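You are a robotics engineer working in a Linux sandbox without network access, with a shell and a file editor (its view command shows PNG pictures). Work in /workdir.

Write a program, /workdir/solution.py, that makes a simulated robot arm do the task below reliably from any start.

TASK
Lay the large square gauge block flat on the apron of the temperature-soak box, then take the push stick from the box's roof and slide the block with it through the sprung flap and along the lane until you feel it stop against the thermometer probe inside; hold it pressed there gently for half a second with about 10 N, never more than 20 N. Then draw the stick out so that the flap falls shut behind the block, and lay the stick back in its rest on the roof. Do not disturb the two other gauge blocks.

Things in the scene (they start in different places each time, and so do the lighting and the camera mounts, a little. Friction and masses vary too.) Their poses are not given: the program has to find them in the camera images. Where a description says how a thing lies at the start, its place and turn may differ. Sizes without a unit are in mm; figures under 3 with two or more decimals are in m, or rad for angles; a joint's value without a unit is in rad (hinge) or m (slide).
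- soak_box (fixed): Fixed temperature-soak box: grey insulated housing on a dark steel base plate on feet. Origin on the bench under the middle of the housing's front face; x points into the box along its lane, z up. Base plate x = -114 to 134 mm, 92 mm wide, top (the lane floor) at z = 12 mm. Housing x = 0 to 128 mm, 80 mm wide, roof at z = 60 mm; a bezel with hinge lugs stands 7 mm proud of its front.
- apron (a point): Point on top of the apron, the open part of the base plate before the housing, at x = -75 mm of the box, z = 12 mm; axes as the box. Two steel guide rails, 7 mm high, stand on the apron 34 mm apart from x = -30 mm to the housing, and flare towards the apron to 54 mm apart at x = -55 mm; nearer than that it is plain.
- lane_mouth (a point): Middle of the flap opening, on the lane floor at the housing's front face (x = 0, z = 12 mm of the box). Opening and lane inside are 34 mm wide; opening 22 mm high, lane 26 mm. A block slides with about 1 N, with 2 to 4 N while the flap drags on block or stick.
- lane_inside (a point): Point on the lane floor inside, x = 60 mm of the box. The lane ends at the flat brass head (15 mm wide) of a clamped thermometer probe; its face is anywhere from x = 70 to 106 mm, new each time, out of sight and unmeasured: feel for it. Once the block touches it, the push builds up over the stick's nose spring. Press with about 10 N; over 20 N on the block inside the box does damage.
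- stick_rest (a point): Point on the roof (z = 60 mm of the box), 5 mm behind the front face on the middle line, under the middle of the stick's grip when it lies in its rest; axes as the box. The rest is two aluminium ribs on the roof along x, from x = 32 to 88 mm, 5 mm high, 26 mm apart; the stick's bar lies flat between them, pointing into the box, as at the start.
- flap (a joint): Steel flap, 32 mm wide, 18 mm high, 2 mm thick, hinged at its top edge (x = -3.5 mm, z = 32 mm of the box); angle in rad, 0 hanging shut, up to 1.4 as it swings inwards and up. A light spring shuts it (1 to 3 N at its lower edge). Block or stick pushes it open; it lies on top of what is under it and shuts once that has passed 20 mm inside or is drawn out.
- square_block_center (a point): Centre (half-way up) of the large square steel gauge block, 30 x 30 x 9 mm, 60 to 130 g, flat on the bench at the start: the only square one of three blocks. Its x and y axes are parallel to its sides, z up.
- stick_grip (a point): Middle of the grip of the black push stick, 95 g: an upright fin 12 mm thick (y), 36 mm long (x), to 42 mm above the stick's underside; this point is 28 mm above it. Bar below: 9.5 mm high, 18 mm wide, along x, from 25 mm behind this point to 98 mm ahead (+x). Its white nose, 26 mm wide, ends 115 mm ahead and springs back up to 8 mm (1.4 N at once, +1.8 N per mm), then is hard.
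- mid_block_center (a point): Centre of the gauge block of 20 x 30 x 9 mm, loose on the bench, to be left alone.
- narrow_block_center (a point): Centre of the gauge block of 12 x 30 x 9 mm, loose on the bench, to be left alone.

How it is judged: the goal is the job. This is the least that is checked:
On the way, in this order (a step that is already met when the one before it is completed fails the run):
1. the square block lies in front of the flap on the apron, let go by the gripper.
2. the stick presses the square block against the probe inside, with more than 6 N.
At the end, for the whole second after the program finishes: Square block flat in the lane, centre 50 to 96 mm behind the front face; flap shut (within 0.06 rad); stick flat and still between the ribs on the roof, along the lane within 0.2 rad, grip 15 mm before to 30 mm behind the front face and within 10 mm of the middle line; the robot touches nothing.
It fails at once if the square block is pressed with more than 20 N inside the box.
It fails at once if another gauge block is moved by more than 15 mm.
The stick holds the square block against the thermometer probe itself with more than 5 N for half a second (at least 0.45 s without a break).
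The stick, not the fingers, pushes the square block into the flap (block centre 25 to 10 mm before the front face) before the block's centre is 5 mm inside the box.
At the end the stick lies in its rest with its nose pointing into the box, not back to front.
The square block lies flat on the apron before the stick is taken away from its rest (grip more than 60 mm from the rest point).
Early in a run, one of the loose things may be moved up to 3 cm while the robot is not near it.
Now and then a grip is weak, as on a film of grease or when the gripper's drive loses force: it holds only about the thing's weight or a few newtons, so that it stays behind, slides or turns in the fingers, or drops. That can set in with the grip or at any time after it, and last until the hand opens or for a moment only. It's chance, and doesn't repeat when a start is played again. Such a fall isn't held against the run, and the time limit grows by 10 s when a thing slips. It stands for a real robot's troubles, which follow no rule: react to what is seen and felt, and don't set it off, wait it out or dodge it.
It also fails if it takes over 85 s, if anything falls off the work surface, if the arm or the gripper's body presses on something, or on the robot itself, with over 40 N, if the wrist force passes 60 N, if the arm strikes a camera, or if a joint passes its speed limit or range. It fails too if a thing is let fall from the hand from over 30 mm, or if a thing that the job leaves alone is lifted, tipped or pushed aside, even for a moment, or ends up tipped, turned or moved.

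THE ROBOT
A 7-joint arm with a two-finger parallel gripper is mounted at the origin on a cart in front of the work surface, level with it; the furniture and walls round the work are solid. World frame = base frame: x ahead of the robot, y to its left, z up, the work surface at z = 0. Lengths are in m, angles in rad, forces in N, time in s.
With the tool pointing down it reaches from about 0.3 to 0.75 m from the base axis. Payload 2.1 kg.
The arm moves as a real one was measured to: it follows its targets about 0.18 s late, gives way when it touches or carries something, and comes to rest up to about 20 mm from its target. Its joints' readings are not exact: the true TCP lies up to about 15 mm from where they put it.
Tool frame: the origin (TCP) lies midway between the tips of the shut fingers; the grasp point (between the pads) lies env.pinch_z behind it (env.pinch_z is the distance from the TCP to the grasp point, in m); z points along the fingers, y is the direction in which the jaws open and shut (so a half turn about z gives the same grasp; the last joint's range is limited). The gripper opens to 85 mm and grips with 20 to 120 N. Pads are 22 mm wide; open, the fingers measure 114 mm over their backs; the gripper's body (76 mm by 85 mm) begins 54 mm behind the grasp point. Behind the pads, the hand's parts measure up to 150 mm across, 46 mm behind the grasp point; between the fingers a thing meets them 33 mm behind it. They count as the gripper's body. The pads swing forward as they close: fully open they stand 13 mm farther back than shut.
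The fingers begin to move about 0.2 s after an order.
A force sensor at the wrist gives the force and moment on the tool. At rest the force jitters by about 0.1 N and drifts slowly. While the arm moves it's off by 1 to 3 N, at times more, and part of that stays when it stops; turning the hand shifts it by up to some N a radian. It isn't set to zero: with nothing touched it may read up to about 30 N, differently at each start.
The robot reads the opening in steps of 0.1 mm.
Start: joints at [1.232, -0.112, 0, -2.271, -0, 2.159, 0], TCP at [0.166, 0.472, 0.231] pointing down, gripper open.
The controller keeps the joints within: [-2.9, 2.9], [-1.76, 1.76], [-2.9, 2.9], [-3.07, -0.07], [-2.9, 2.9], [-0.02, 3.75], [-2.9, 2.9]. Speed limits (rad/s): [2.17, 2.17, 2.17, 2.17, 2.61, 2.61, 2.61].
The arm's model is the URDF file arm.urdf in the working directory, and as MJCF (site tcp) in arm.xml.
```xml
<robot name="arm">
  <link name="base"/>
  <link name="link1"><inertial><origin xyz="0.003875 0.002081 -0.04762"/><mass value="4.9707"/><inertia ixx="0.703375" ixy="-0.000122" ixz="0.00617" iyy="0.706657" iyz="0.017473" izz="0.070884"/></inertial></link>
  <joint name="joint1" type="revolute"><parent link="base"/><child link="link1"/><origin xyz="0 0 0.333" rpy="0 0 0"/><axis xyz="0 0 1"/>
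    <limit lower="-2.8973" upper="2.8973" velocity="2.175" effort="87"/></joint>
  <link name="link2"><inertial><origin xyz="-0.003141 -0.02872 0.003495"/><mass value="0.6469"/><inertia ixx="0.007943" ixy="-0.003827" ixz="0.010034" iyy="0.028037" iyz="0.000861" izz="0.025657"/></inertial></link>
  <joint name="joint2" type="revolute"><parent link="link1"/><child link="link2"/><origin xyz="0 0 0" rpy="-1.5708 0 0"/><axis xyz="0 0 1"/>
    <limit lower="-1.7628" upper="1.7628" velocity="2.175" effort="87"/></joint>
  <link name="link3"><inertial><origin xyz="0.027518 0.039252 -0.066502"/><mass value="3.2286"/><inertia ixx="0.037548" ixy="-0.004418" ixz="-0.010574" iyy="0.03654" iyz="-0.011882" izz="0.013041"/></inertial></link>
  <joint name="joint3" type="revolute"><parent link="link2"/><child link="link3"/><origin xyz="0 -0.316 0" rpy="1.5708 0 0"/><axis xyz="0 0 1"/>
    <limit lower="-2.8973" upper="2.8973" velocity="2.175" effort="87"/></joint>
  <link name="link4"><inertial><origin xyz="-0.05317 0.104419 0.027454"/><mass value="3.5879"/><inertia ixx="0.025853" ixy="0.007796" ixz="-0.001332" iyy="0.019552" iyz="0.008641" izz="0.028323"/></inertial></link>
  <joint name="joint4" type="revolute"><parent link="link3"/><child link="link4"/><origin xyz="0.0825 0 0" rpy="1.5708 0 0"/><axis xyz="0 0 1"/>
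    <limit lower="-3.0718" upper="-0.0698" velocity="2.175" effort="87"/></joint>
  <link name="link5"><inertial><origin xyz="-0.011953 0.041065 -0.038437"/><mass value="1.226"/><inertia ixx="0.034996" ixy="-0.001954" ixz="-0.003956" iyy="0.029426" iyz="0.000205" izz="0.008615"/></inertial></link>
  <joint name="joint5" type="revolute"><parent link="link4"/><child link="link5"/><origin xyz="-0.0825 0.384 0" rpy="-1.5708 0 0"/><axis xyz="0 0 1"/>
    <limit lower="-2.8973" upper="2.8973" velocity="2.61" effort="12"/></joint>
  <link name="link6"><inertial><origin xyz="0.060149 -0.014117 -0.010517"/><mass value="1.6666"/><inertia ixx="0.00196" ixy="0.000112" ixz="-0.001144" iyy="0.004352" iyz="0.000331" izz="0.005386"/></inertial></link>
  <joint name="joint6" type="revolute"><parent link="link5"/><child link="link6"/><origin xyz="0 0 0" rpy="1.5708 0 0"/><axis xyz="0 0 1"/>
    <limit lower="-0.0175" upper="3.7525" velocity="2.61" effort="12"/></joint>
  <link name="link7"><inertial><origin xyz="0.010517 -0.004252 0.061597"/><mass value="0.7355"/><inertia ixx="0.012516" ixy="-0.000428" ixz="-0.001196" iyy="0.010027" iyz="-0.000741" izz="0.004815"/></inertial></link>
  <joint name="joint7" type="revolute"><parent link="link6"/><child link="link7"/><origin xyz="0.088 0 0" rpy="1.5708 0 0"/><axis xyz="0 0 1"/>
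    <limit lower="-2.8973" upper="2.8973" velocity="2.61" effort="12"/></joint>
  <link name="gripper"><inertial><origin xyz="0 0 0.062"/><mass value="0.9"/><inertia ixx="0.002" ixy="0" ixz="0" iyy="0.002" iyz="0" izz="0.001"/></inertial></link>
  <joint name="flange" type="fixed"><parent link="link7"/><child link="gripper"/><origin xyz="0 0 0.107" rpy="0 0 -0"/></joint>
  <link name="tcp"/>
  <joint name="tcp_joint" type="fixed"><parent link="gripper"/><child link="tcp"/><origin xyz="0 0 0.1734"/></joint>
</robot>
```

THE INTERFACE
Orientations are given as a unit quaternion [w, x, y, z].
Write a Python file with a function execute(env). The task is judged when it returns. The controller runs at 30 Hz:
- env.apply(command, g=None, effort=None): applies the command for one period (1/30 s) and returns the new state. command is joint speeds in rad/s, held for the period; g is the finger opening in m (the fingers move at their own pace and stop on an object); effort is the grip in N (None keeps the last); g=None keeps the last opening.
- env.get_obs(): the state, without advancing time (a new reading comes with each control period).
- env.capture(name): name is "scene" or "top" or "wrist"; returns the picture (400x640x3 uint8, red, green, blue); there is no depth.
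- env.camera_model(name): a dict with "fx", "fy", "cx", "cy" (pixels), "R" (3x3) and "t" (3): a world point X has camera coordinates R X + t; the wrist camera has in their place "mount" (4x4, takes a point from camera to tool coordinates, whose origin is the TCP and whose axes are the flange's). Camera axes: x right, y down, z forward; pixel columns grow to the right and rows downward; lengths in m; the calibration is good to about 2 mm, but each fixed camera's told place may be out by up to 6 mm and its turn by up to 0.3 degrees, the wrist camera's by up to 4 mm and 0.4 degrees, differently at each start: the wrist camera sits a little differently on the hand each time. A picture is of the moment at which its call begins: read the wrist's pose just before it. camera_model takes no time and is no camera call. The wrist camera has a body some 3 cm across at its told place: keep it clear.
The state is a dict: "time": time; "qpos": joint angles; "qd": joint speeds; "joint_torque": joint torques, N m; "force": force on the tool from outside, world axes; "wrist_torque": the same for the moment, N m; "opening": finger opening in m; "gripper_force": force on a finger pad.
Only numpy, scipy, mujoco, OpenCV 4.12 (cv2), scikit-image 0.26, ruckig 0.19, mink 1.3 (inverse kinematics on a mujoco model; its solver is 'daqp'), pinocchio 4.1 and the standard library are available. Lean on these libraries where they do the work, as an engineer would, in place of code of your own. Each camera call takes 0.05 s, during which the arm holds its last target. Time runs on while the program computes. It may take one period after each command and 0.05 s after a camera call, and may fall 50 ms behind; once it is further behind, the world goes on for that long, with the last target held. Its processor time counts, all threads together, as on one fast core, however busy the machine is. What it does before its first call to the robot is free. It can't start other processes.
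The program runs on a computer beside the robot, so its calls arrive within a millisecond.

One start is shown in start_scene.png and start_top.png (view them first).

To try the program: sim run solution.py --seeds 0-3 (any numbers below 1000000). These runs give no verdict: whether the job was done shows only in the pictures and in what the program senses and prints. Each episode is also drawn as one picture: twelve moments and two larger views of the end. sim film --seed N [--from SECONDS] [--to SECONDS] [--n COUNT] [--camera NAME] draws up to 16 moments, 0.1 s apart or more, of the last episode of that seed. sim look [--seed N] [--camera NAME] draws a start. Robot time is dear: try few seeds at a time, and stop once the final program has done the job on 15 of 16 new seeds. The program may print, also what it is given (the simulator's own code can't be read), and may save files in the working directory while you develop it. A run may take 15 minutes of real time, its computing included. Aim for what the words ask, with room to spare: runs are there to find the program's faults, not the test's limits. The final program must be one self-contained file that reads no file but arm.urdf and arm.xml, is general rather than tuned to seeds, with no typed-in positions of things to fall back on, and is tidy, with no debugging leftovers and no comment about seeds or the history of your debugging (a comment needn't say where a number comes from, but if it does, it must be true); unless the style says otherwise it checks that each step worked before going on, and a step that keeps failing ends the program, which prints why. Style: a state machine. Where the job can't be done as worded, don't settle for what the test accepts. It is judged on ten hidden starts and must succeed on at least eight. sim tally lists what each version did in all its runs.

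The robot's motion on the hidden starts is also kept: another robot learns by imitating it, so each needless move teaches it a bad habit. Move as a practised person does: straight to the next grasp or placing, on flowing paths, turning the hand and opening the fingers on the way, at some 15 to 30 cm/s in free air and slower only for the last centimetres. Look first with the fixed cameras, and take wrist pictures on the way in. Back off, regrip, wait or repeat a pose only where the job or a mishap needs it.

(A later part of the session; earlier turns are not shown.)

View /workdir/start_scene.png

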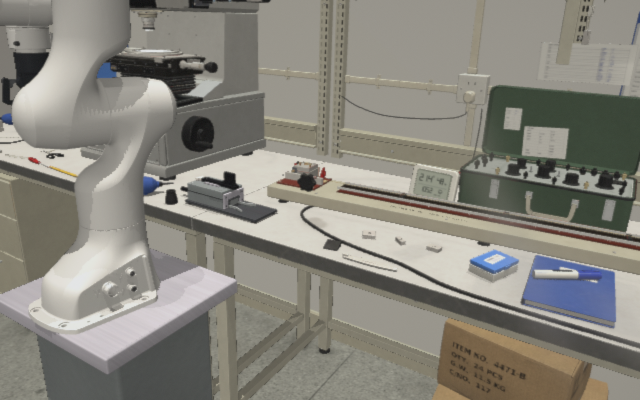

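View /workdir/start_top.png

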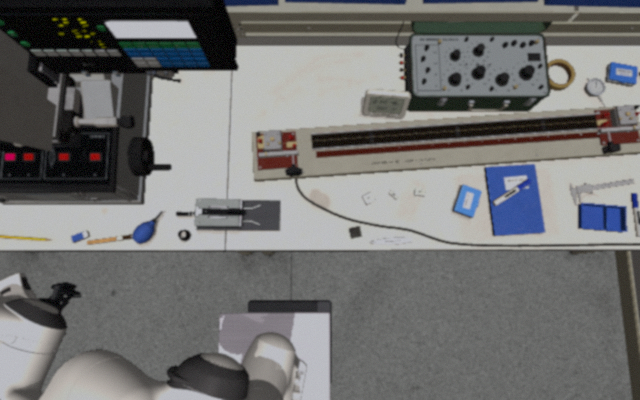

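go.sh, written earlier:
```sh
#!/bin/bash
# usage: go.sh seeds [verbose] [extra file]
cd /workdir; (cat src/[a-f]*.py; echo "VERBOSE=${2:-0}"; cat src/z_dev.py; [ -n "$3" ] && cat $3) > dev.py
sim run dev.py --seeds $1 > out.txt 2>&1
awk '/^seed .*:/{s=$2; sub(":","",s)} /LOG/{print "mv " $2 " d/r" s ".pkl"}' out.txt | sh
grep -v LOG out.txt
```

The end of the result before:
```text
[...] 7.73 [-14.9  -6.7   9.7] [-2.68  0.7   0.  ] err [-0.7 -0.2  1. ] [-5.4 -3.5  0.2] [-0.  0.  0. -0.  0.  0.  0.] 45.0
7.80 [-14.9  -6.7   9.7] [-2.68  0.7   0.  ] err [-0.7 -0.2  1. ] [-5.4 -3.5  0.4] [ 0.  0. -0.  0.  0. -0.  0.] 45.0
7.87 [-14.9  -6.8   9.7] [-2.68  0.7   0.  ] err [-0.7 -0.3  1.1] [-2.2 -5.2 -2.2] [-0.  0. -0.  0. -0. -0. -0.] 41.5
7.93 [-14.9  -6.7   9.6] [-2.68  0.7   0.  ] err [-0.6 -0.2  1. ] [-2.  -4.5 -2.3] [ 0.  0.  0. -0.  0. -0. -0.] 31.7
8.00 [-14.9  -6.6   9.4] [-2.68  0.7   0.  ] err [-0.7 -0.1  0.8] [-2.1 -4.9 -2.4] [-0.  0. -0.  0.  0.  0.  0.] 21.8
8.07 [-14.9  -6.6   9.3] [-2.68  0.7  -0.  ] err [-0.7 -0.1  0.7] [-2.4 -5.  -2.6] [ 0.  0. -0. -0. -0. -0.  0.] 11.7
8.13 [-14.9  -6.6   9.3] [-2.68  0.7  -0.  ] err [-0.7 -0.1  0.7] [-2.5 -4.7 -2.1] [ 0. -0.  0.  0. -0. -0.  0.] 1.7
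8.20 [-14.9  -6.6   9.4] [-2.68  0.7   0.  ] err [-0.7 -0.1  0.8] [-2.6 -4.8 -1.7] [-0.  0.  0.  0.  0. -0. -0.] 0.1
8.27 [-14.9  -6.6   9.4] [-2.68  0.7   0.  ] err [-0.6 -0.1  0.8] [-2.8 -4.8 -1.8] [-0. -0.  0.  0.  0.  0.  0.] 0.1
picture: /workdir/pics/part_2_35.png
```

```bash
cd /workdir; sim film --seed 66 --from 6.9 --to 8.5 --n 6 --camera wrist; ls -t pics | head -2
```

View /workdir/pics/part_2_35.png

View /workdir/pics/part_3_66.png

```text
picture: /workdir/pics/part_3_66.png
part_3_66.png
part_2_35.png
```

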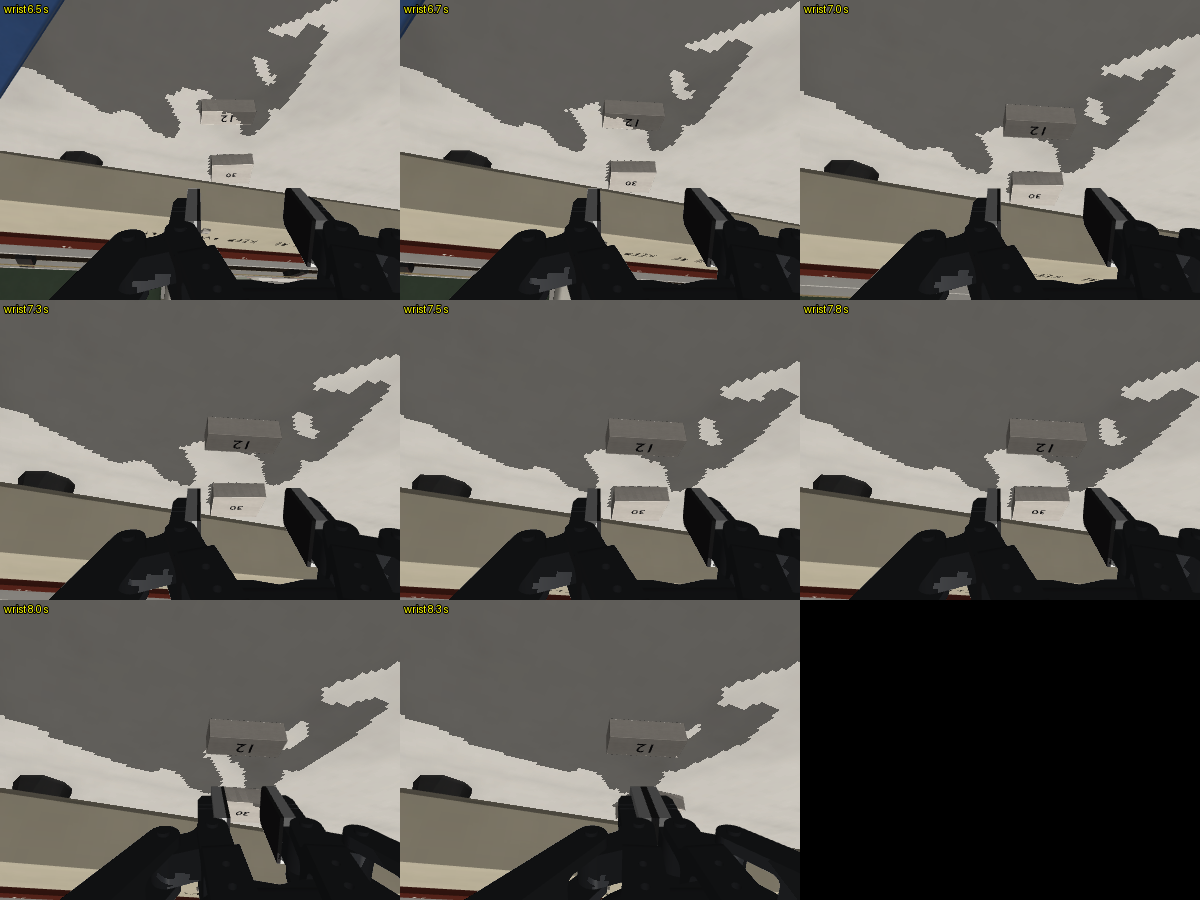

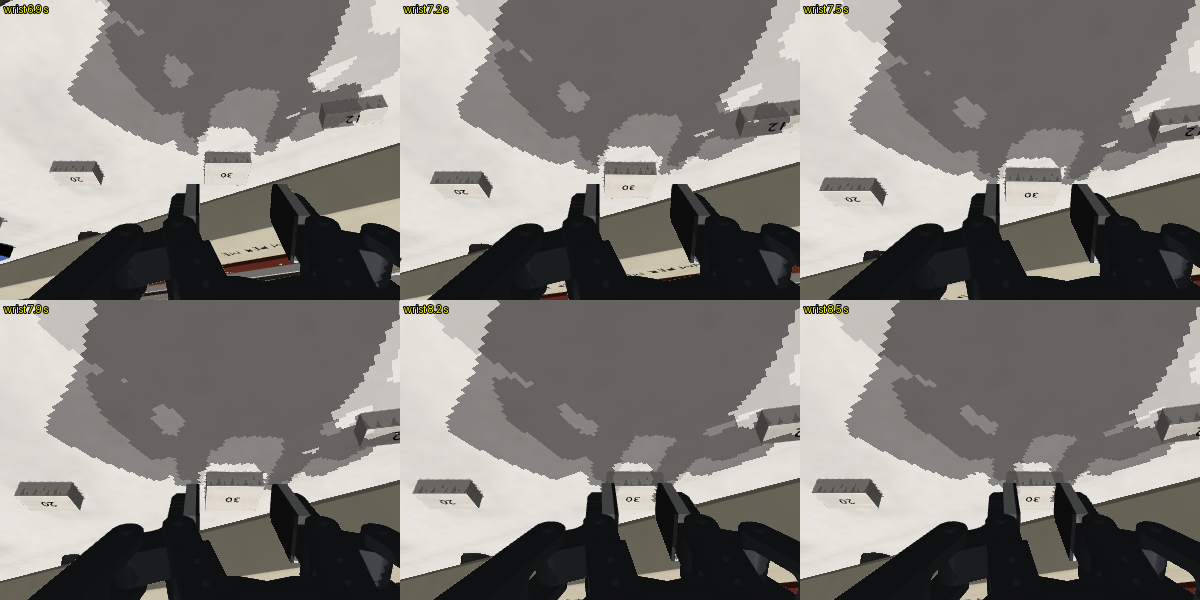

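```bash
cd /workdir; cat > e2.py <<'E'
from ed import sub
sub('src/e_arm.py',("[2.61] * 3) * 0.9","[2.61] * 3) * 0.8"),("    TURN_SPEED = 1.1\n","    TURN_SPEED = np.array([1.1, 0.4, 0.4])\n"),
("norm(delta[3:]) / self.TURN_SPEED)\n        self.add(delta, max(travel","norm(delta[3:] / self.TURN_SPEED))\n        self.add(delta, max(travel"),
("""        self.add(delta, max(0.3 + 2.5 * np.sqrt(size), 1.5 * norm(delta[3:]) / self.TURN_SPEED, min(0.6 * self.time_left, 0.8)))
""","""        duration = max(0.3 + 2.5 * np.sqrt(size), min(0.6 * self.time_left, 0.8))
        turn = norm(delta[3:] / self.TURN_SPEED)
        if turn > 0.2:
            # Turns that are still under way add to this one.
            duration = max(duration, 1.5 * max(turn, norm((pose - self.plan(self.now))[3:] / self.TURN_SPEED)))
        self.add(delta, duration)
"""))
s=open('src/f_job.py').read()
a=s.index('    def needs_pull'); b=s.index('    def room_round')
s=s[:a]+s[b:]
a=s.index('    def plan_grasp'); b=s.index('    def block_grasp')
s=s[:a]+'''    def plan_grasp(self, turn_cost):
        """Choose the grip on the square block that keeps the hand clear of everything round it.

        Plain grips are preferred: upright, centred, wide open and near the present heading.
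        """
        T, before = self.scene.pose["block"], self.grasp
        sides = before.heading + wrap(angles(T)[0] - before.heading, np.pi / 2) + np.arange(-2, 3) * np.pi / 2
        sides = sides[abs(sides - np.arctan2(T[1, 3], T[0, 3]) - np.pi) < 2.6]
        options = [Grasp(side, lean, shift, opening, False) for side in sides for lean in (-0.3, -0.15, 0, 0.15)
                   for shift in (-4 * MM, 0, 4 * MM) for opening in (self.OPENING, self.TIGHT_OPENING)]
        options += [Grasp(side + twist, lean, 0, self.OPENING, True)
                    for side in sides for twist in (-0.3, 0, 0.3) for lean in (0.45, 0.7)]
        heading, lean, shift, opening, pull = np.transpose(options)
        ahead = np.c_[np.cos(heading), np.sin(heading), 0 * heading]
        finger = FINGER + np.multiply.outer(opening / 2, [[0, 1, 0]])
        points = np.concatenate([finger, finger * [1, -1, 1]], axis=1)
        points = points @ Rotation.from_euler("ZY", np.c_[heading, lean]).as_matrix().transpose(0, 2, 1)
        points += ([*T[:2, 3], self.TIP_CLEARANCE] + shift[:, None] * ahead + np.outer(9 * MM * abs(lean), UP))[:, None]
        tips = points[:, np.tile(FINGER[:, 2] < BLOCK_HEIGHT, 2)]
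        tips = np.concatenate([tips, tips + (self.PULL_OUT * pull[:, None] * ahead)[:, None]], axis=1)

        room = self.room_round(points).min(1)
        cost = np.clip(self.wanted_room - room, 0, 0.06) * (2 if self.views else 0.5)
        cost += 0.5 * np.clip(self.wanted_room - self.bench.room(tips[..., :2])[..., 0].min(1), 0, 0.025)
        for name, other in self.others.items():
            outside = abs(carry(inv(other), tips)[..., :2]) - [BLOCK_SIDE / 2, BLOCK_WIDTH[name] / 2]
            gap = (norm(np.maximum(outside, 0), axis=2) + np.minimum(outside.max(2), 0)).min(1)
            cost += 2 * np.maximum(5 * MM - gap, 0)
        cost += turn_cost * abs(heading - before.heading) + 5 * MM * abs(lean - before.lean)
        cost += 12 * MM * abs(lean) + 0.3 * abs(shift) + 1.5 * MM * (opening < self.OPENING)
        cost += pull * (8 * MM if self.views else 1)
        self.grasp = options[cost.argmin()]
        self.debug = room[cost.argmin()], cost.min()  #DBG

'''+s[b:]
a=s.index('    def grasp_block'); b=s.index('    def place_block')
s=s[:a]+'''    def approach_block(self):
        """Come down to just above the clutter, steering by the square block's label."""
        arm, scene = self.arm, self.scene

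        def look(shot):
            if self.see_block(shot, 0.08 if self.sightings else 0.12):
                if abs(angles(self.here())[1]) < 0.25:
                    self.views.append(ClutterView(shot, scene.camera(shot.q), scene.tool(shot.q), scene.pose["block"]))
                self.plan_grasp(4 * MM)
                arm.steer(self.block_grasp(CLUTTER_HEIGHT))

        def lined_up():
            left = arm.goal - arm.plan(arm.now + 0.35)
            return self.sightings >= 2 and norm(left[:2]) < 2 * MM and norm(left[3:]) < 0.05 and left[2] > -3 * MM

        self.plan_grasp(2 * MM)
        arm.go(self.block_grasp(CLUTTER_HEIGHT), 0.11, 0.45, 0.45)
        self.follow(0, look, 0.2, lined_up)
        if self.sightings == 1:
            look(self.shoot())
            self.follow(stop=lined_up)
        if self.sightings < 2:
            raise Mishap("the square block is not where it was expected")
        print("   room", np.array(self.debug), np.array(self.grasp))  #DBG
        return "pull_block_out" if self.grasp.pull else "grasp_block"

    def grasp_block(self):
        """Sink round the square block and grip it."""
        arm, scene = self.arm, self.scene
        height = self.TIP_CLEARANCE - tip_setback(BLOCK_SIDE)

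        def last_look(shot):
            if self.see_block(shot, 0.03):
                yaw = self.grasp.heading
                self.grasp = self.grasp._replace(heading=yaw + wrap(angles(scene.pose["block"])[0] - yaw, np.pi / 2))
                arm.steer(self.block_grasp(height))

        arm.grip(self.grasp.opening)
        arm.go(self.block_grasp(height + 10 * MM), 0.075 if self.grasp.lean else 0.1, 0.4, np.inf)
        arm.go(self.block_grasp(height), 0.035, 0.3, 0.35)
        self.follow(0.85)
        self.follow(0.55, last_look, 1.0)
        free = arm.force(8)[2]
        if self.follow(0.05, stop=lambda: arm.force(2)[2] - free > 5):
            arm.give_way(1.5 * MM * UP)
            self.follow()
            if self.here()[2, 3] > self.block_grasp(height)[2] + 4 * MM:
                raise Mishap("the fingers landed on something beside the square block")
        self.close_on(BLOCK_SIDE, self.BLOCK_EFFORT)
        offset = (inv(self.here()) @ scene.pose["block"])[:3, 3]
        lean = angles(self.here())[1]
        print("   offset", offset / MM, arm.obs["opening"])  #DBG
        scene.put("block", UPRIGHT @ frame(offset * [1, 0, 1], pitch=-lean), np.zeros(6), in_hand=True)
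        return "place_block"

    def pull_block_out(self):
        """Reach in low under what overhangs the block, and slide it out to where it can be gripped upright."""
        arm = self.arm
        grasp = self.block_grasp(0.0)
        out = np.array([np.cos(grasp[3]), np.sin(grasp[3]), 0, 0, 0, 0])
        arm.go(grasp + 12 * MM * out + [0, 0, 5 * MM, 0, 0, 0], 0.07, 0.4, np.inf)
        self.touch_down(grasp + 12 * MM * out)
        grasp[2] = self.here()[2, 3] + 1.5 * MM
        arm.go(grasp + 12 * MM * out, 0.02, 0.15)
        self.follow()
        free = arm.force(3)
        arm.go(grasp - 2 * MM * out, 0.025, 0.25)
        self.follow(stop=lambda: norm(arm.force(2) - free) > 4)
        arm.give_way(np.zeros(3))
        print("   reached", (self.here()[:3, 3] - grasp[:3]) / MM)  #DBG
        self.close_on(BLOCK_SIDE + 3 * MM, self.BLOCK_EFFORT, tolerance=8 * MM)
        self.scene.put("block", inv(self.scene.tool(arm.q)) @ self.scene.pose["block"], np.zeros(6), in_hand=True)
        arm.go(arm.goal + self.PULL_OUT * out, 0.08, 0.3)
        self.follow(0.1)
        self.back_away()
        return "approach_block"

    def retry_grasp(self):
        """Try for a grip that leaves more room."""
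        self.back_away()
        self.wanted_room += 4 * MM
        return "approach_block"

'''+s[b:]
open('src/f_job.py','w').write(s)
sub('src/f_job.py',('"heading lean shift opening")','"heading lean shift opening pull")'),
('Grasp = namedtuple','# A grip on the block. It leans and shifts towards the camera\'s side; with pull it serves only to pull the block clear.\nGrasp = namedtuple'),
("0, 0, self.OPENING)","0, 0, self.OPENING, False)"),
("(heading, lean, shift, _), T =","(heading, lean, shift, *_), T ="),
('''        self.follow(0.6)
        return "grasp_block"''','''        self.follow(0.6)
        return "approach_block"'''),
('else "grasp_block"\n        self.expect','else "approach_block"\n        self.expect'),
('"fly_to_block": "search_block", "search_block"','"fly_to_block": "search_block", "approach_block": "search_block", "search_block"'),
("def close_on(self, width, effort):","def close_on(self, width, effort, tolerance=3.5 * MM):"),("- width) > 3.5 * MM:","- width) > tolerance:"),
("norm(T[:3, 3] - expected) > 4 * MM + 2","norm(T[:3, 3] - expected) > 9 * MM + 2"),
('''        arm.go(self.withdrawn(CLUTTER_HEIGHT + 25 * MM), 0.13, 0.35)
        self.follow(0.3)
''','''        self.grasp = self.grasp._replace(lean=0, shift=0)
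        arm.go(self.withdrawn(CLUTTER_HEIGHT + 5 * MM), 0.13, 0.35)
        arm.go(self.block_grasp(0.09), 0.13, 0.4, 0.3)
        self.follow(0.5)
'''))
E
python e2.py; N=200 ./go.sh 66,35
```

```text
seed 66: ran (32.05 s, 0.42 s of it while the program computed)
  peaks (forces smoothed over 0.04 s; joint_speed as a share of its limit): {'wrist_N': 10.39, 'joint_speed': 0.82}
  printed:
      0.0 s  survey
      0.6 s  fly_to_block
      4.0 s  approach_block
       labels 4.0 30 0.93 0.06 12,-17 | 20 0.93 0.04 -39,-112 | 12 0.91 0.14 -4,67 |
       labels 4.2 30 0.96 0.05 0,1 |
       labels 4.5 30 0.95 0.05 0,0 |
       labels 4.7 30 0.95 0.07 0,0 |
       labels 5.0 30 0.96 0.06 0,0 |
       labels 5.2 30 0.95 0.06 0,0 |
       labels 5.5 30 0.97 0.06 0,0 |
       labels 5.7 30 0.97 0.08 0,-0 |
       room [0.007 0.021] [2.884 0.45  0.    0.045 1.   ]
      5.8 s  pull_block_out
       touch -0.7266120668816831
       reached [-0.188 -0.549 -0.985]
     12.0 s  approach_block
       labels 12.0 30 0.94 0.07 1,-3 | 20 0.95 0.04 -19,-106 | 12 0.93 0.18 16,73 |
       labels 12.3 30 0.95 0.06 -0,-0 | 12 0.94 0.19 15,75 |
       room [0.014 0.001] [2.603 0.    0.004 0.045 0.   ]
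     12.4 s  grasp_block
       labels 12.9 30 0.97 0.06 0,1 |
       offset [-3.113  0.944  5.284] 0.028272000000000002
     14.0 s  place_block
       touch -0.3133568532210293
     17.4 s  leave_block
       labels 17.7 30 0.98 0.09 2,-1 |
       block in box [-76.813  -1.069  21.   ] 0.014855798128431186
     17.8 s  take_stick
     19.1 s  grip_stick
       held [-1.245  0.    15.261] [ 0.    -0.002  0.   ] [375.097  43.297] [374.305  43.072]
     19.7 s  line_up
     21.8 s  push
     24.2 s  press
             pressed with 9.8 N, probe at about x = 86 mm
       drag 0.4980180035914549 17 [-10.287  -0.296  -2.522]
     26.3 s  draw_out
     27.3 s  lay_back
       touch -0.47646947755745905
     29.9 s  leave_stick
       stick in box True [ 5.584 -0.696 88.   ] [ 0.003 -0.    -0.   ]
       labels 30.6
    Done: the block is in the box and the stick is back in its rest.
seed 35: ran (37.94 s, 0.47 s of it while the program computed)
  peaks (forces smoothed over 0.04 s; joint_speed as a share of its limit): {'wrist_N': 30.66, 'joint_speed': 0.88}
  printed:
      0.0 s  survey
      0.6 s  fly_to_block
      4.3 s  approach_block
       labels 4.3 30 0.90 0.05 22,-14 |
       labels 4.6 30 0.96 0.06 0,1 |
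       labels 4.8 30 0.94 0.08 0,0 | 12 0.91 0.18 -58,-35 |
       labels 5.1 30 0.95 0.08 1,0 | 12 0.93 0.20 -58,-35 |
       labels 5.3 30 0.95 0.05 1,0 | 12 0.94 0.20 -58,-35 |
       labels 5.6 30 0.96 0.08 0,0 | 12 0.96 0.20 -58,-34 |
       labels 5.8 30 0.94 0.08 0,0 | 12 0.96 0.19 -58,-34 |
       labels 6.1
             the hand met something with 28 N
      6.5 s  search_block
       labels 9.2 30 0.94 0.09 -2,-1 | 12 0.91 0.19 -60,-35 |
       block in box [-485.551 -120.013    9.   ] 0.44708078408395213
      9.3 s  approach_block
       labels 9.3 30 0.95 0.09 0,-0 | 12 0.92 0.20 -58,-35 |
       labels 9.5 30 0.96 0.07 -0,-0 | 12 0.93 0.19 -58,-35 |
       labels 9.8 30 0.95 0.06 0,-0 | 12 0.96 0.19 -58,-35 |
       labels 10.0 30 0.96 0.06 0,-0 | 12 0.97 0.18 -58,-34 |
       labels 10.3 30 0.95 0.06 -0,-0 | 12 0.95 0.20 -58,-34 |
       labels 10.5 30 0.95 0.05 -0,-0 | 12 0.96 0.18 -58,-35 |
       labels 10.8 30 0.95 0.04 -1,-0 | 12 0.97 0.21 -58,-34 |
       room [0.005 0.021] [3.312 0.7   0.    0.045 1.   ]
     11.0 s  pull_block_out
       touch -1.4364998197361512
       reached [-5.021 -1.177  0.713]
     17.6 s  approach_block
       labels 17.6 30 0.95 0.08 0,0 | 12 0.94 0.18 -25,-31 |
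       labels 17.9 30 0.95 0.06 -0,-0 | 12 0.95 0.21 -25,-31 |
       room [0.009 0.   ] [3.612 0.    0.    0.045 0.   ]
     18.0 s  grasp_block
       labels 18.5 30 0.97 0.09 0,0 |
       offset [ 0.251 -0.737  5.121] 0.028272000000000002
     19.6 s  place_block
       touch -0.6919786255935658
     23.9 s  leave_block
       labels 24.2 30 0.94 0.08 1,-1 |
       block in box [-76.76   -1.854  21.   ] -0.01767916190079477
     24.3 s  take_stick
     25.7 s  grip_stick
       held [-2.18   0.    15.288] [ 0.    -0.001  0.   ] [384.4    54.995] [384.01   55.393]
     26.3 s  line_up
     28.2 s  push
     30.7 s  press
             pressed with 10.2 N, probe at about x = 73 mm
       drag 0.686415526312173 15 [-10.882  -0.305  -2.744]
     32.3 s  draw_out
     33.1 s  lay_back
       touch -0.2677192915091081
     35.7 s  leave_stick
       stick in box True [ 5.467 -0.977 88.   ] [ 0.002 -0.    -0.   ]
       labels 36.5
    Done: the block is in the box and the stick is back in its rest.
seed 35 drawn, picture: /workdir/pics/film_39_35.png
seed 66 drawn, picture: /workdir/pics/film_39_66.png
2 run
```

```bash
cd /workdir; OMP_NUM_THREADS=1 python v6.py 35 4.8 6.6;  OMP_NUM_THREADS=1 python v6.py 66 4.0 6 | cut -c1-130; python - <<'E'
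from show import *
for s in (35,66):
    c,l,p=load(s); v=np.array([abs(np.array(x[1]['qd']))/([2.17]*4+[2.61]*3) for x in l]); t=np.array([x[1]['time'] for x in l]); print(s,t[v.max(1)>.62].round(2), v.max(0))
E
```

```text
4.89 [-20.9  12.5  98.3] [1.99 0.03 0.  ] err [  1.5   0.2 -10.7] [1.  1.  1.9] [ 0.   0.   0.  -0.3 -0.1  0.5 -0.1] 45.0
4.96 [-22.3  12.4  90.6] [2.   0.04 0.  ] err [ 0.3  0.3 -7.4] [0.5 0.3 0.6] [-0.   0.  -0.  -0.3 -0.1  0.5 -0.1] 45.0
5.03 [-23.5  12.2  83.3] [2.01 0.06 0.  ] err [-0.6 -0.2 -7.5] [ 1.2 -0.2 -0.1] [ 0.   0.   0.  -0.3 -0.2  0.6 -0.1] 45.0
5.14 [-23.3  11.9  71.7] [2.04 0.1  0.  ] err [ -0.   -0.8 -11.5] [ 0.5 -0.   0.5] [ 0.  -0.  -0.  -0.4 -0.3  0.8 -0.1] 45.0
5.21 [-23.   12.6  66.1] [ 2.06  0.12 -0.  ] err [ 1.  -0.5 -4.9] [0.6 1.  0.6] [ 0.  -0.   0.  -0.4 -0.2  0.7 -0.1] 45.0
5.28 [-23.4  13.3  61.9] [ 2.08  0.14 -0.  ] err [ 1.1 -0.1 -3.4] [ 0.6  0.8 -0.1] [ 0.  -0.1 -0.  -0.5 -0.3  0.7 -0.1] 45.0
5.39 [-24.3  13.3  58.2] [ 2.14  0.19 -0.  ] err [ 0.9 -0.5 -2.3] [ 0.8  0.2 -0.5] [-0.  -0.2  0.  -0.6 -0.4  0.9 -0.2] 45.0
5.46 [-25.5  13.9  57.7] [ 2.17  0.22 -0.  ] err [ 0.8 -0.2  0.8] [ 0.3  0.9 -0.6] [-0.  -0.2  0.  -0.5 -0.3  0.7 -0.3] 45.0
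5.53 [-26.9  14.2  57.9] [ 2.21  0.25 -0.  ] err [-0.1  0.   1.2] [-0.6  0.6 -0. ] [-0.1 -0.2 -0.  -0.5 -0.3  0.9 -0.4] 45.0
5.64 [-28.3  13.4  59. ] [ 2.3   0.31 -0.  ] err [-0.5 -0.7  2.2] [0.4 1.2 1. ] [-0.1 -0.1 -0.  -0.6 -0.1  1.1 -0.7] 45.0
5.71 [-29.9  13.3  59. ] [ 2.34  0.35 -0.  ] err [-0.8 -0.6  1.5] [-0.4  2.   0.5] [-0.1 -0.1  0.  -0.5  0.   0.9 -0.7] 45.0
5.78 [-31.7  13.1  58.8] [ 2.38  0.38 -0.  ] err [-1.8 -0.7  1. ] [-1.9  1.5 -0.9] [-0.1 -0.1  0.  -0.5  0.6  1.  -1.3] 45.0
5.89 [-32.2  13.9  59.2] [ 2.46  0.45 -0.01] err [-1.3  0.5  1.3] [-2.6 -5.8  0.1] [ 0.3 -0.   0.  -0.6  1.6  1.2 -2.1] 45.0
5.96 [-31.5  25.9  54.6] [2.51 0.47 0.  ] err [ 1.1 13.  -4. ] [-5.7 -5.3  2.5] [ 0.5  0.  -0.  -0.5  1.2  0.4 -1.4] 45.0
6.03 [-30.7  44.9  43.2] [2.54 0.45 0.  ] err [  2.8  32.4 -15.8] [-2.6  2.8 -2.7] [ 0.5  0.2  0.   0.1  1.7 -0.3 -1.5] 45.0
6.14 [-21.9  51.1  40.8] [ 2.58  0.42 -0.01] err [ 12.6  39.2 -18.5] [-28.4  12.7 -13.9] [ 0.  -0.  -0.   0.5  2.  -1.1 -2.2] 45.0
6.21 [-21.8  48.3  42.1] [ 2.6   0.39 -0.04] err [ 14.4  37.7 -17.8] [-19.4   7.2  -4.6] [-0.2 -0.   0.   0.5  1.2 -0.6 -1.4] 45.0
6.28 [-15.9  31.5  55.4] [ 2.58  0.42 -0.06] err [21.3 21.7 -4.7] [-3.7 -3.  -2. ] [-0.3 -0.   0.1  0.7  1.6  0.  -1.6] 45.0
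6.34 [-4.5 16.7 71. ] [ 2.59  0.47 -0.07] err [33.3  7.  11. ] [-5.1 -7.8  3.9] [ 0.2  0.1  0.   0.5  1.8  0.  -2.1] 45.0
6.41 [ 7.1 20.5 75.9] [ 2.61  0.5  -0.08] err [39.7 -7.8 25.1] [-0.5 -1.4  0.9] [ 0.4  0.1  0.   0.2  2.1 -0.  -1.9] 45.0
6.47 [13.1 32.3 74. ] [ 2.62  0.52 -0.1 ] err [ 39.3 -18.3  34.1] [-2.9 -0.6  1.2] [ 0.4  0.   0.  -0.   2.1  0.2 -2. ] 45.0
6.54 [12.9 42.4 67.9] [ 2.63  0.54 -0.1 ] err [ 38.6 -10.2  29. ] [-0.2  0.6 -1. ] [ 0.3  0.1  0.  -0.1  2.2  0.3 -2. ] 45.0
4.07 [-23.5  62.9 123.5] [2.71 0.   0.  ] err [  6.3 -28.8  -3.2] [ 0.8 -0.5  0. ] [-0.3  0.4 -0.   0.6 -0.  -0.1  0.2] 45.0
4.13 [-20.7  48.4 121.9] [2.68 0.   0.  ] err [  3.8 -14.2  -1.4] [0. 0. 0.] [-0.3  0.4  0.   0.5 -0.  -0.1  0.1] 45.0
4.20 [-18.4  37.  120.4] [2.66 0.   0.  ] err [  3.5 -11.6  -1.2] [ 0.4 -0.4  0.1] [-0.2  0.3  0.   0.4 -0.  -0.1  0.1] 45.0
4.32 [-16.3  23.9 117. ] [2.63 0.01 0.  ] err [  3.6 -13.   -3.1] [1.4 0.5 0.8] [-0.1  0.2  0.   0.1 -0.   0.1  0. ] 45.0
4.38 [-16.4  20.4 113.5] [2.63 0.01 0.  ] err [ 1.3 -3.5 -3.2] [0.8 1.5 0.7] [-0.1  0.1 -0.  -0.   0.   0.2  0. ] 45.0
4.45 [-16.4  18.4 108.9] [2.62 0.01 0.  ] err [ 0.7 -1.7 -4.3] [1.1 1.2 1.6] [-0.   0.1  0.  -0.1 -0.   0.3 -0. ] 45.0
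4.57 [-17.4  16.9  97.3] [2.63 0.03 0.  ] err [ -0.4  -1.3 -11.1] [1.  0.1 0.5] [-0.   0.1  0.  -0.2 -0.   0.5 -0.1] 45.0
4.63 [-18.3  16.9  89.5] [2.63 0.03 0.  ] err [-1.1 -0.8 -7.6] [ 0.6  0.4 -0.2] [-0.   0.1 -0.  -0.2 -0.   0.4 -0.1] 45.0
4.70 [-18.7  16.9  82.2] [2.64 0.04 0.  ] err [-1.3 -0.6 -7.8] [0.6 0.9 0.1] [ 0.   0.1  0.  -0.2  0.   0.4 -0.1] 45.0
4.82 [-17.8  16.3  70.1] [2.65 0.06 0.  ] err [ -0.3  -0.9 -12.4] [0.3 1.3 0.5] [-0.   0.1  0.  -0.1  0.   0.4 -0.2] 45.0
4.88 [-17.5  16.   64.3] [2.66 0.07 0.  ] err [-0.1 -0.6 -5.9] [0.7 1.3 0.4] [-0.   0.1  0.  -0.1  0.   0.3 -0.2] 45.0
4.95 [-17.5  15.4  60. ] [2.67 0.08 0.  ] err [-0.2 -0.8 -4.5] [1.2 1.5 0.5] [-0.   0.1  0.  -0.1  0.   0.3 -0.2] 45.0
5.07 [-17.   13.5  56.3] [2.69 0.1  0.  ] err [ 0.3 -2.1 -3.7] [0.5 0.6 0.5] [-0.  -0.  -0.  -0.2  0.1  0.4 -0.3] 45.0
5.13 [-16.4  12.6  56.3] [2.7  0.11 0.  ] err [ 0.3 -2.1  0. ] [1.1 0.3 0.1] [-0.  -0.1 -0.  -0.1  0.1  0.3 -0.2] 45.0
5.20 [-16.1  12.1  56.9] [2.71 0.12 0.  ] err [ 0.5 -1.9  1.1] [ 1.2  0.9 -0.1] [-0.  -0.1 -0.  -0.2  0.1  0.3 -0.3] 45.0
5.32 [-15.4  11.5  58.1] [2.73 0.15 0.  ] err [ 1.  -1.8  2.2] [0.9 1.2 0.6] [-0.  -0.1 -0.  -0.3  0.2  0.5 -0.4] 45.0
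5.38 [-15.8  11.2  58.2] [ 2.74  0.17 -0.  ] err [ 0.5 -1.   2. ] [1.1 1.6 0.3] [-0.  -0.1  0.  -0.3  0.2  0.4 -0.4] 45.0
5.45 [-16.4  10.6  58.2] [ 2.76  0.19 -0.  ] err [-0.  -0.9  1.7] [-0.   1.6 -0.8] [-0.  -0.1 -0.  -0.3  0.3  0.5 -0.5] 45.0
5.57 [-16.9   9.3  58.3] [ 2.78  0.23 -0.  ] err [-0.3 -1.6  1.7] [0.4 1.7 0.6] [ 0.  -0.1  0.  -0.3  0.6  0.6 -0.8] 45.0
5.63 [-18.1   8.5  58.1] [ 2.79  0.25 -0.  ] err [-0.7 -1.3  1.1] [0.5 1.1 0.5] [ 0.  -0.1  0.  -0.3  0.5  0.5 -0.7] 45.0
5.70 [-19.3   8.2  58. ] [ 2.81  0.27 -0.  ] err [-1.3 -1.2  0.8] [0.1 1.2 0.2] [ 0.  -0.1  0.  -0.3  0.8  0.5 -0.9] 45.0
5.82 [-20.4   7.4  58.6] [ 2.82  0.32 -0.  ] err [-1.7 -1.5  1.2] [0.2 1.  0.7] [ 0.1 -0.1  0.  -0.2  1.3  0.5 -1.4] 45.0
5.88 [-21.5   7.4  58.7] [ 2.84  0.34 -0.  ] err [-1.3 -0.8  0.9] [0.2 0.6 0.4] [ 0.1 -0.  -0.  -0.2  1.1  0.4 -1.1] 45.0
5.95 [-22.3   7.9  58.5] [ 2.84  0.36 -0.  ] err [-1.3 -0.   0.5] [0.9 1.8 0.7] [ 0.2  0.  -0.  -0.1  1.6  0.3 -1.5] 45.0
35 [5.89 5.92 6.02 6.06 6.14 6.18 6.31 6.34 6.38 6.41 6.44 6.48 6.51 6.54 6.58 6.61 6.64 6.68 6.71 6.74 6.78 6.81 6.84 6.88 7.51 7.54 7.58 7.61 7.64 7.68 7.71 7.74 7.78
 7.81 7.84 7.88 7.91 7.94 7.98 8.01] [0.34 0.27 0.04 0.41 0.83 0.45 0.87]
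66 [ 5.98  6.02  6.05 11.22 11.25 11.28 11.32 11.35 11.38 11.42 11.45 11.48 11.52] [0.31 0.21 0.01 0.26 0.82 0.29 0.79]
```

```bash
cd /workdir; python - <<'E'
from ed import sub
sub('src/e_arm.py',("""        self.elbow = mink.PostureTask(self.kin.model, cost=[0, 0, 0.1, 0, 0, 0, 0])
""","""        # The elbow swings out for a sideways lean of the hand; this keeps the wrist from spinning when it is stretched.
        self.elbow = mink.PostureTask(self.kin.model, cost=[0, 0, 0.003, 0, 0.005, 0, 0])
"""))
E
cat > v7.py <<'E'
from show import *
exec(open('src/e_arm.py').read())
class Env:
    def get_obs(s): return dict(qpos=[1.232,-.112,0,-2.271,0,2.159,0],force=[0,0,0],time=0)
for xy in ((.55,-.42),(.53,-.25),(.55,-.5)):
 for h0,h1,l in ((2,3.31,.7),(2.6,2.88,.45),(2.4,3.9,.7),(2.4,2.4,.7),(2,.4,-.3)):
    A=Arm(Env(),None); P=[A.base,np.r_[xy,.06,h0,0,0],np.r_[xy,.06,h1,l,0]]; Q=[];e=0
    for a,b in zip(P,P[1:]):
        for u in np.linspace(0,1,60):
            T=tool_frame(a+u*(b-a)); A.reach.set_target(mink.SE3.from_matrix(T))
            for _ in range(2): A.ik.integrate_inplace(mink.solve_ik(A.ik,[A.reach,A.elbow],1.,'daqp',1e-8,limits=A.limits),1.)
            Q.append(A.ik.q); e=max(e,norm((A.kin(A.ik.q)[0]-T)[:3,3]))
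    dur=norm((P[2]-P[1])[3:]/A.TURN_SPEED); Q=np.array(Q)
    print(xy,h1,l,'q',Q[-1],'v',abs(np.diff(Q[60:],axis=0)).max(0)*59/dur,'%.3f'%(e*1e3),'%.3f'%abs(Q[:60,2]).max())
E
OMP_NUM_THREADS=1 python v7.py
```

```text
(0.55, -0.42) 3.31 0.7 q [-1.64  0.86  0.91 -2.05  0.05  2.96 -1.26] v [1.01 0.48 0.94 0.43 0.11 0.6  1.01] 0.017 0.000
(0.55, -0.42) 2.88 0.45 q [-1.07  0.56  0.39 -2.07  0.05  2.99 -0.56] v [0.76 0.26 0.71 0.56 0.08 0.69 0.47] 0.008 0.000
(0.55, -0.42) 3.9 0.7 q [-1.44  0.9   0.72 -1.63  0.21  2.29 -1.82] v [0.73 0.33 0.68 0.66 0.14 0.84 1.01] 0.015 0.000
(0.55, -0.42) 2.4 0.7 q [-0.45  0.58 -0.18 -2.23  0.04  3.5   0.13] v [0.17 0.27 0.16 0.57 0.12 0.7  0.05] 0.005 0.000
(0.55, -0.42) 0.4 -0.3 q [-1.03  0.63  0.35 -1.79  0.12  2.52  1.88] v [0.28 0.12 0.26 0.41 0.1  0.58 0.92] 0.005 0.000
(0.53, -0.25) 3.31 0.7 q [-1.65  0.71  1.   -2.5  -0.09  3.33 -0.98] v [1.51 0.69 1.33 0.33 0.26 0.62 1.23] 0.034 0.000
(0.53, -0.25) 2.88 0.45 q [-0.81  0.34  0.34 -2.47 -0.    3.23 -0.25] v [0.86 0.19 0.75 0.42 0.24 0.66 0.38] 0.013 0.000
(0.53, -0.25) 3.9 0.7 q [-1.69  0.79  1.04 -2.22  0.1   2.69 -1.67] v [1.33 0.47 1.19 0.42 0.2  0.73 1.03] 0.035 0.000
(0.53, -0.25) 2.4 0.7 q [ 0.32  0.51 -0.62 -2.56  0.19  3.6   0.4 ] v [0.79 0.29 0.72 0.42 0.33 0.65 0.19] 0.028 0.000
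(0.53, -0.25) 0.4 -0.3 q [-1.01  0.38  0.51 -2.27  0.17  2.78  2.04] v [0.44 0.07 0.43 0.32 0.15 0.58 1.  ] 0.017 0.000
(0.55, -0.5) 3.31 0.7 q [-1.58  0.92  0.82 -1.79  0.11  2.78 -1.35] v [0.8  0.4  0.78 0.58 0.11 0.63 1.  ] 0.013 0.000
(0.55, -0.5) 2.88 0.45 q [-1.12  0.68  0.37 -1.84  0.07  2.86 -0.67] v [0.64 0.35 0.63 0.72 0.08 0.75 0.52] 0.006 0.000
(0.55, -0.5) 3.9 0.7 q [-1.34  1.05  0.6  -1.24  0.2   2.07 -1.84] v [0.56 0.5  0.54 0.99 0.13 0.98 0.98] 0.010 0.000
(0.55, -0.5) 2.4 0.7 q [-0.73  0.66 -0.01 -2.05  0.    3.41  0.01] v [0.01 0.36 0.01 0.75 0.   0.79 0.  ] 0.002 0.000
(0.55, -0.5) 0.4 -0.3 q [-1.05  0.78  0.3  -1.51  0.11  2.36  1.82] v [0.24 0.18 0.23 0.5  0.08 0.61 0.94] 0.003 0.000
```

```bash
cd /workdir; python - <<'E'
from ed import sub
sub('src/e_arm.py',("0, 0, 0.003, 0, 0.005, 0, 0","0, 0, 0.004, 0, 0.003, 0, 0"),
("        self.strokes = []\n","        self.strokes, self.pace, self.last_tick = [], 1.0, self.now\n"),
("""        for stroke in [stroke for""","""        for stroke in self.strokes:
            stroke.start += (1 - self.pace) * (now - self.last_tick)
            stroke.end += (1 - self.pace) * (now - self.last_tick)
        self.last_tick = now
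        for stroke in [stroke for"""),
("tool_frame(self.plan(t))","tool_frame(self.plan(now + self.pace * (t - now)))"),
("""        J = self.kin(q)[1]
""","""        # The plan runs slower wherever it would bring a joint near its speed limit.
        haste = (abs(speed) / self.TOP_SPEED).max() / 0.7
        self.pace = np.clip(self.pace + np.clip(0.2 * (1 - haste), -0.08, 0.03), 0.3, 1.0)
        J = self.kin(q)[1]
"""))
E
OMP_NUM_THREADS=1 python v7.py; N=200 ./go.sh 35,44 | grep -v labels
```

```text
(0.55, -0.42) 3.31 0.7 q [-1.53  0.77  0.83 -2.03  0.42  2.93 -1.53] v [1.05 0.4  1.   0.43 1.13 0.61 1.66] 0.061 0.000
(0.55, -0.42) 2.88 0.45 q [-0.97  0.54  0.31 -2.06  0.25  2.99 -0.71] v [0.84 0.26 0.84 0.56 0.36 0.69 0.74] 0.013 0.000
(0.55, -0.42) 3.9 0.7 q [-1.09  0.76  0.28 -1.6   0.63  2.19 -2.06] v [0.41 0.39 0.37 0.64 0.59 0.81 1.32] 0.016 0.000
(0.55, -0.42) 2.4 0.7 q [-0.49  0.58 -0.12 -2.23  0.14  3.5   0.03] v [0.26 0.27 0.23 0.57 0.41 0.7  0.31] 0.010 0.000
(0.55, -0.42) 0.4 -0.3 q [-0.86  0.61  0.15 -1.79  0.31  2.5   1.77] v [0.15 0.15 0.15 0.39 0.23 0.56 0.89] 0.004 0.000
(0.53, -0.25) 3.31 0.7 q [-1.63  0.7   0.93 -2.49 -0.39  3.33 -0.71] v [1.58 0.78 1.33 0.32 1.13 0.63 1.6 ] 0.081 0.000
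(0.53, -0.25) 2.88 0.45 q [-0.82  0.34  0.34 -2.47 -0.02  3.23 -0.23] v [1.15 0.19 0.98 0.42 1.2  0.66 0.59] 0.031 0.000
(0.53, -0.25) 3.9 0.7 q [-0.89  0.43  0.24 -2.15  0.99  2.41 -2.24] v [0.75 0.27 0.77 0.37 1.56 0.68 2.13] 0.110 0.000
(0.53, -0.25) 2.4 0.7 q [ 0.01  0.46 -0.23 -2.53  0.55  3.65  0.  ] v [1.56 0.27 1.34 0.42 1.96 0.79 1.38] 0.108 0.000
(0.53, -0.25) 0.4 -0.3 q [-0.66  0.34  0.18 -2.26  0.46  2.74  1.84] v [0.15 0.1  0.22 0.29 0.34 0.54 0.81] 0.010 0.000
(0.55, -0.5) 3.31 0.7 q [-1.26  0.75  0.47 -1.75  0.72  2.67 -1.74] v [0.62 0.28 0.63 0.58 0.72 0.72 1.37] 0.043 0.000
(0.55, -0.5) 2.88 0.45 q [-1.    0.66  0.26 -1.83  0.28  2.85 -0.81] v [0.55 0.35 0.58 0.72 0.38 0.75 0.8 ] 0.008 0.000
(0.55, -0.5) 3.9 0.7 q [-1.12  0.97  0.26 -1.22  0.53  2.01 -1.99] v [0.33 0.56 0.29 0.98 0.46 0.94 1.18] 0.009 0.000
(0.55, -0.5) 2.4 0.7 q [-0.73  0.66 -0.01 -2.05  0.    3.41  0.  ] v [0.01 0.36 0.01 0.75 0.02 0.79 0.01] 0.002 0.000
(0.55, -0.5) 0.4 -0.3 q [-0.92  0.77  0.14 -1.5   0.26  2.35  1.74] v [0.14 0.21 0.12 0.49 0.2  0.59 0.92] 0.003 0.000
seed 35: ran (33.99 s, 0.49 s of it while the program computed)
  peaks (forces smoothed over 0.04 s; joint_speed as a share of its limit): {'wrist_N': 11.02, 'joint_speed': 0.86}
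  printed:
      0.0 s  survey
      0.6 s  fly_to_block
      4.3 s  approach_block
       room [0.003 0.024] [3.303 0.7   0.    0.045 1.   ]
      7.0 s  pull_block_out
       touch -1.4870032818335015
       reached [-6.105 -2.027  0.078]
     13.6 s  approach_block
       room [0.01 0.  ] [3.6   0.    0.    0.045 0.   ]
     14.0 s  grasp_block
       offset [ 1.164 -0.264  5.236] 0.028272000000000002
     15.6 s  place_block
       touch -0.11710229290527382
     19.9 s  leave_block
       block in box [-76.65   -1.807  21.   ] -0.016568950409969307
     20.2 s  take_stick
     21.6 s  grip_stick
       held [-1.695  0.    15.352] [ 0.    -0.001  0.   ] [384.565  53.385] [384.048  53.652]
     22.2 s  line_up
     24.2 s  push
     26.6 s  press
             pressed with 9.9 N, probe at about x = 73 mm
       drag 0.8565007147221728 16 [-10.77    0.185  -2.65 ]
     28.3 s  draw_out
     29.2 s  lay_back
       touch -0.22874120793565933
     31.8 s  leave_stick
       stick in box True [ 5.4  -1.04 88.  ] [ 0.002 -0.    -0.   ]
    Done: the block is in the box and the stick is back in its rest.
seed 44: ran (25.71 s, 0.41 s of it while the program computed)
  peaks (forces smoothed over 0.04 s; joint_speed as a share of its limit): {'wrist_N': 10.75, 'joint_speed': 0.58}
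  printed:
      0.0 s  survey
      0.6 s  fly_to_block
      4.2 s  approach_block
       room [0.002 0.016] [3.793 0.15  0.004 0.038 0.   ]
      5.3 s  grasp_block
       offset [-4.231 -1.337  3.179] 0.028272000000000002
      7.1 s  place_block
       touch -0.8738028971089218
     11.6 s  leave_block
       block in box [-76.904  -1.451  21.   ] 0.013770851393971384
     12.0 s  take_stick
     13.4 s  grip_stick
       held [-1.885  0.    14.932] [ 0. -0.  0.] [377.827  45.316] [377.364  45.962]
     13.9 s  line_up
     16.0 s  push
     18.4 s  press
             pressed with 10.2 N, probe at about x = 74 mm
       drag 0.5007389831813185 17 [-10.641   0.782  -1.982]
     20.1 s  draw_out
     20.9 s  lay_back
       touch -0.16756149504655593
     23.6 s  leave_stick
       stick in box True [ 5.69  -1.322 88.   ] [ 0.002  0.    -0.   ]
    Done: the block is in the box and the stick is back in its rest.
seed 35 drawn, picture: /workdir/pics/film_41_35.png
seed 44 drawn, picture: /workdir/pics/film_41_44.png
2 run
```

```bash
cd /workdir; sed -i 's/\[2.61\] \* 3) \* 0.8$/[2.61] * 3) * 0.76/' src/e_arm.py; cat > inj_base.py <<'E'
_S = {}
def INJECT(r, g, e):
    o = r.e.get_obs(); t = o['time']; st = __import__('inspect').stack
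    f = __import__('sys')._getframe(); names = []
    while f: names.append(f.f_code.co_name); f = f.f_back
    r.fake = None
    for i, (state, delay, dur, gap, hide) in enumerate(CASES):
        if state in names and i not in _S and (i == 0 or _S.get(i - 1, [1e9])[0] < t - 2): _S[i] = [t + delay, None]
        if i in _S and _S[i][0] <= t < _S[i][0] + dur:
            if g != 0.0: _S[i][0] = -99; continue
            if _S[i][1] is None: _S[i][1] = (o['opening'], o['gripper_force']); print('   INJECT', state, '%.2f' % t)
            if hide: r.fake = _S[i][1]
            return _S[i][1][0] + gap * 1e-3, e
    return g, e
_ga, _ap = Rec.get_obs, Rec.apply
def _fk(s, o):
    if getattr(s, 'fake', None): s.until = (o['time'] + .3, s.fake)
    u = getattr(s, 'until', None)
    if u and o['time'] < u[0] and o['opening'] > u[1][0] - .001 and s.job.arm.opening == 0.0: o = dict(o, opening=u[1][0], gripper_force=u[1][1])
    return o
Rec.get_obs = lambda s: _fk(s, _ga(s))
Rec.apply = lambda s, *a: _fk(s, _ap(s, *a))
E
cat > inj.sh <<'E'
#!/bin/bash
cd /workdir; (cat inj_base.py; echo "CASES=[$2]") > inj.py; ./go.sh $1 0 inj.py | grep -v "labels.*30 0\|^  printed\|drag"
E
chmod +x inj.sh; ./inj.sh 2 "('place_block',1.2,.4,4,1),('line_up',-.0,.7,3,1),('draw_out',0.,1.0,3,1)"
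```

```text
seed 2: ran (22.13 s, 0.38 s of it while the program computed)
  peaks (forces smoothed over 0.04 s; joint_speed as a share of its limit): {'wrist_N': 11.69, 'joint_speed': 0.54}
      0.0 s  survey
      0.6 s  fly_to_block
      3.9 s  approach_block
       room [0.03 0.  ] [2.822 0.    0.    0.045 0.   ]
      4.6 s  grasp_block
       offset [ 0.723 -0.8    5.192] 0.028386
      6.2 s  place_block
       INJECT place_block 7.40
             the square block slipped out of the fingers
      8.1 s  search_block
       block in box [-241.703  -43.23     9.   ] 0.6348272584234569
     10.0 s  approach_block
       room [0.081 0.005] [0.412 0.    0.    0.045 0.   ]
     10.8 s  grasp_block
       labels 11.2
             the hand met something with 12 N
     12.0 s  retry_grasp
     13.2 s  approach_block
       room [0.084 0.007] [0.41  0.    0.    0.045 0.   ]
     13.6 s  grasp_block
             the fingers landed on something beside the square block
     14.8 s  retry_grasp
     16.0 s  approach_block
       room [0.063 0.009] [0.415 0.    0.    0.045 0.   ]
     16.5 s  grasp_block
       labels 16.9
             the fingers landed on something beside the square block
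     17.7 s  retry_grasp
     18.9 s  approach_block
       room [0.063 0.011] [0.419 0.    0.    0.045 0.   ]
     19.3 s  grasp_block
             the fingers landed on something beside the square block
    Stopped: grasp_block failed 4 times; the last time, the fingers landed on something beside the square block.
seed 2 drawn, picture: /workdir/pics/film_42_2.png
1 run
```

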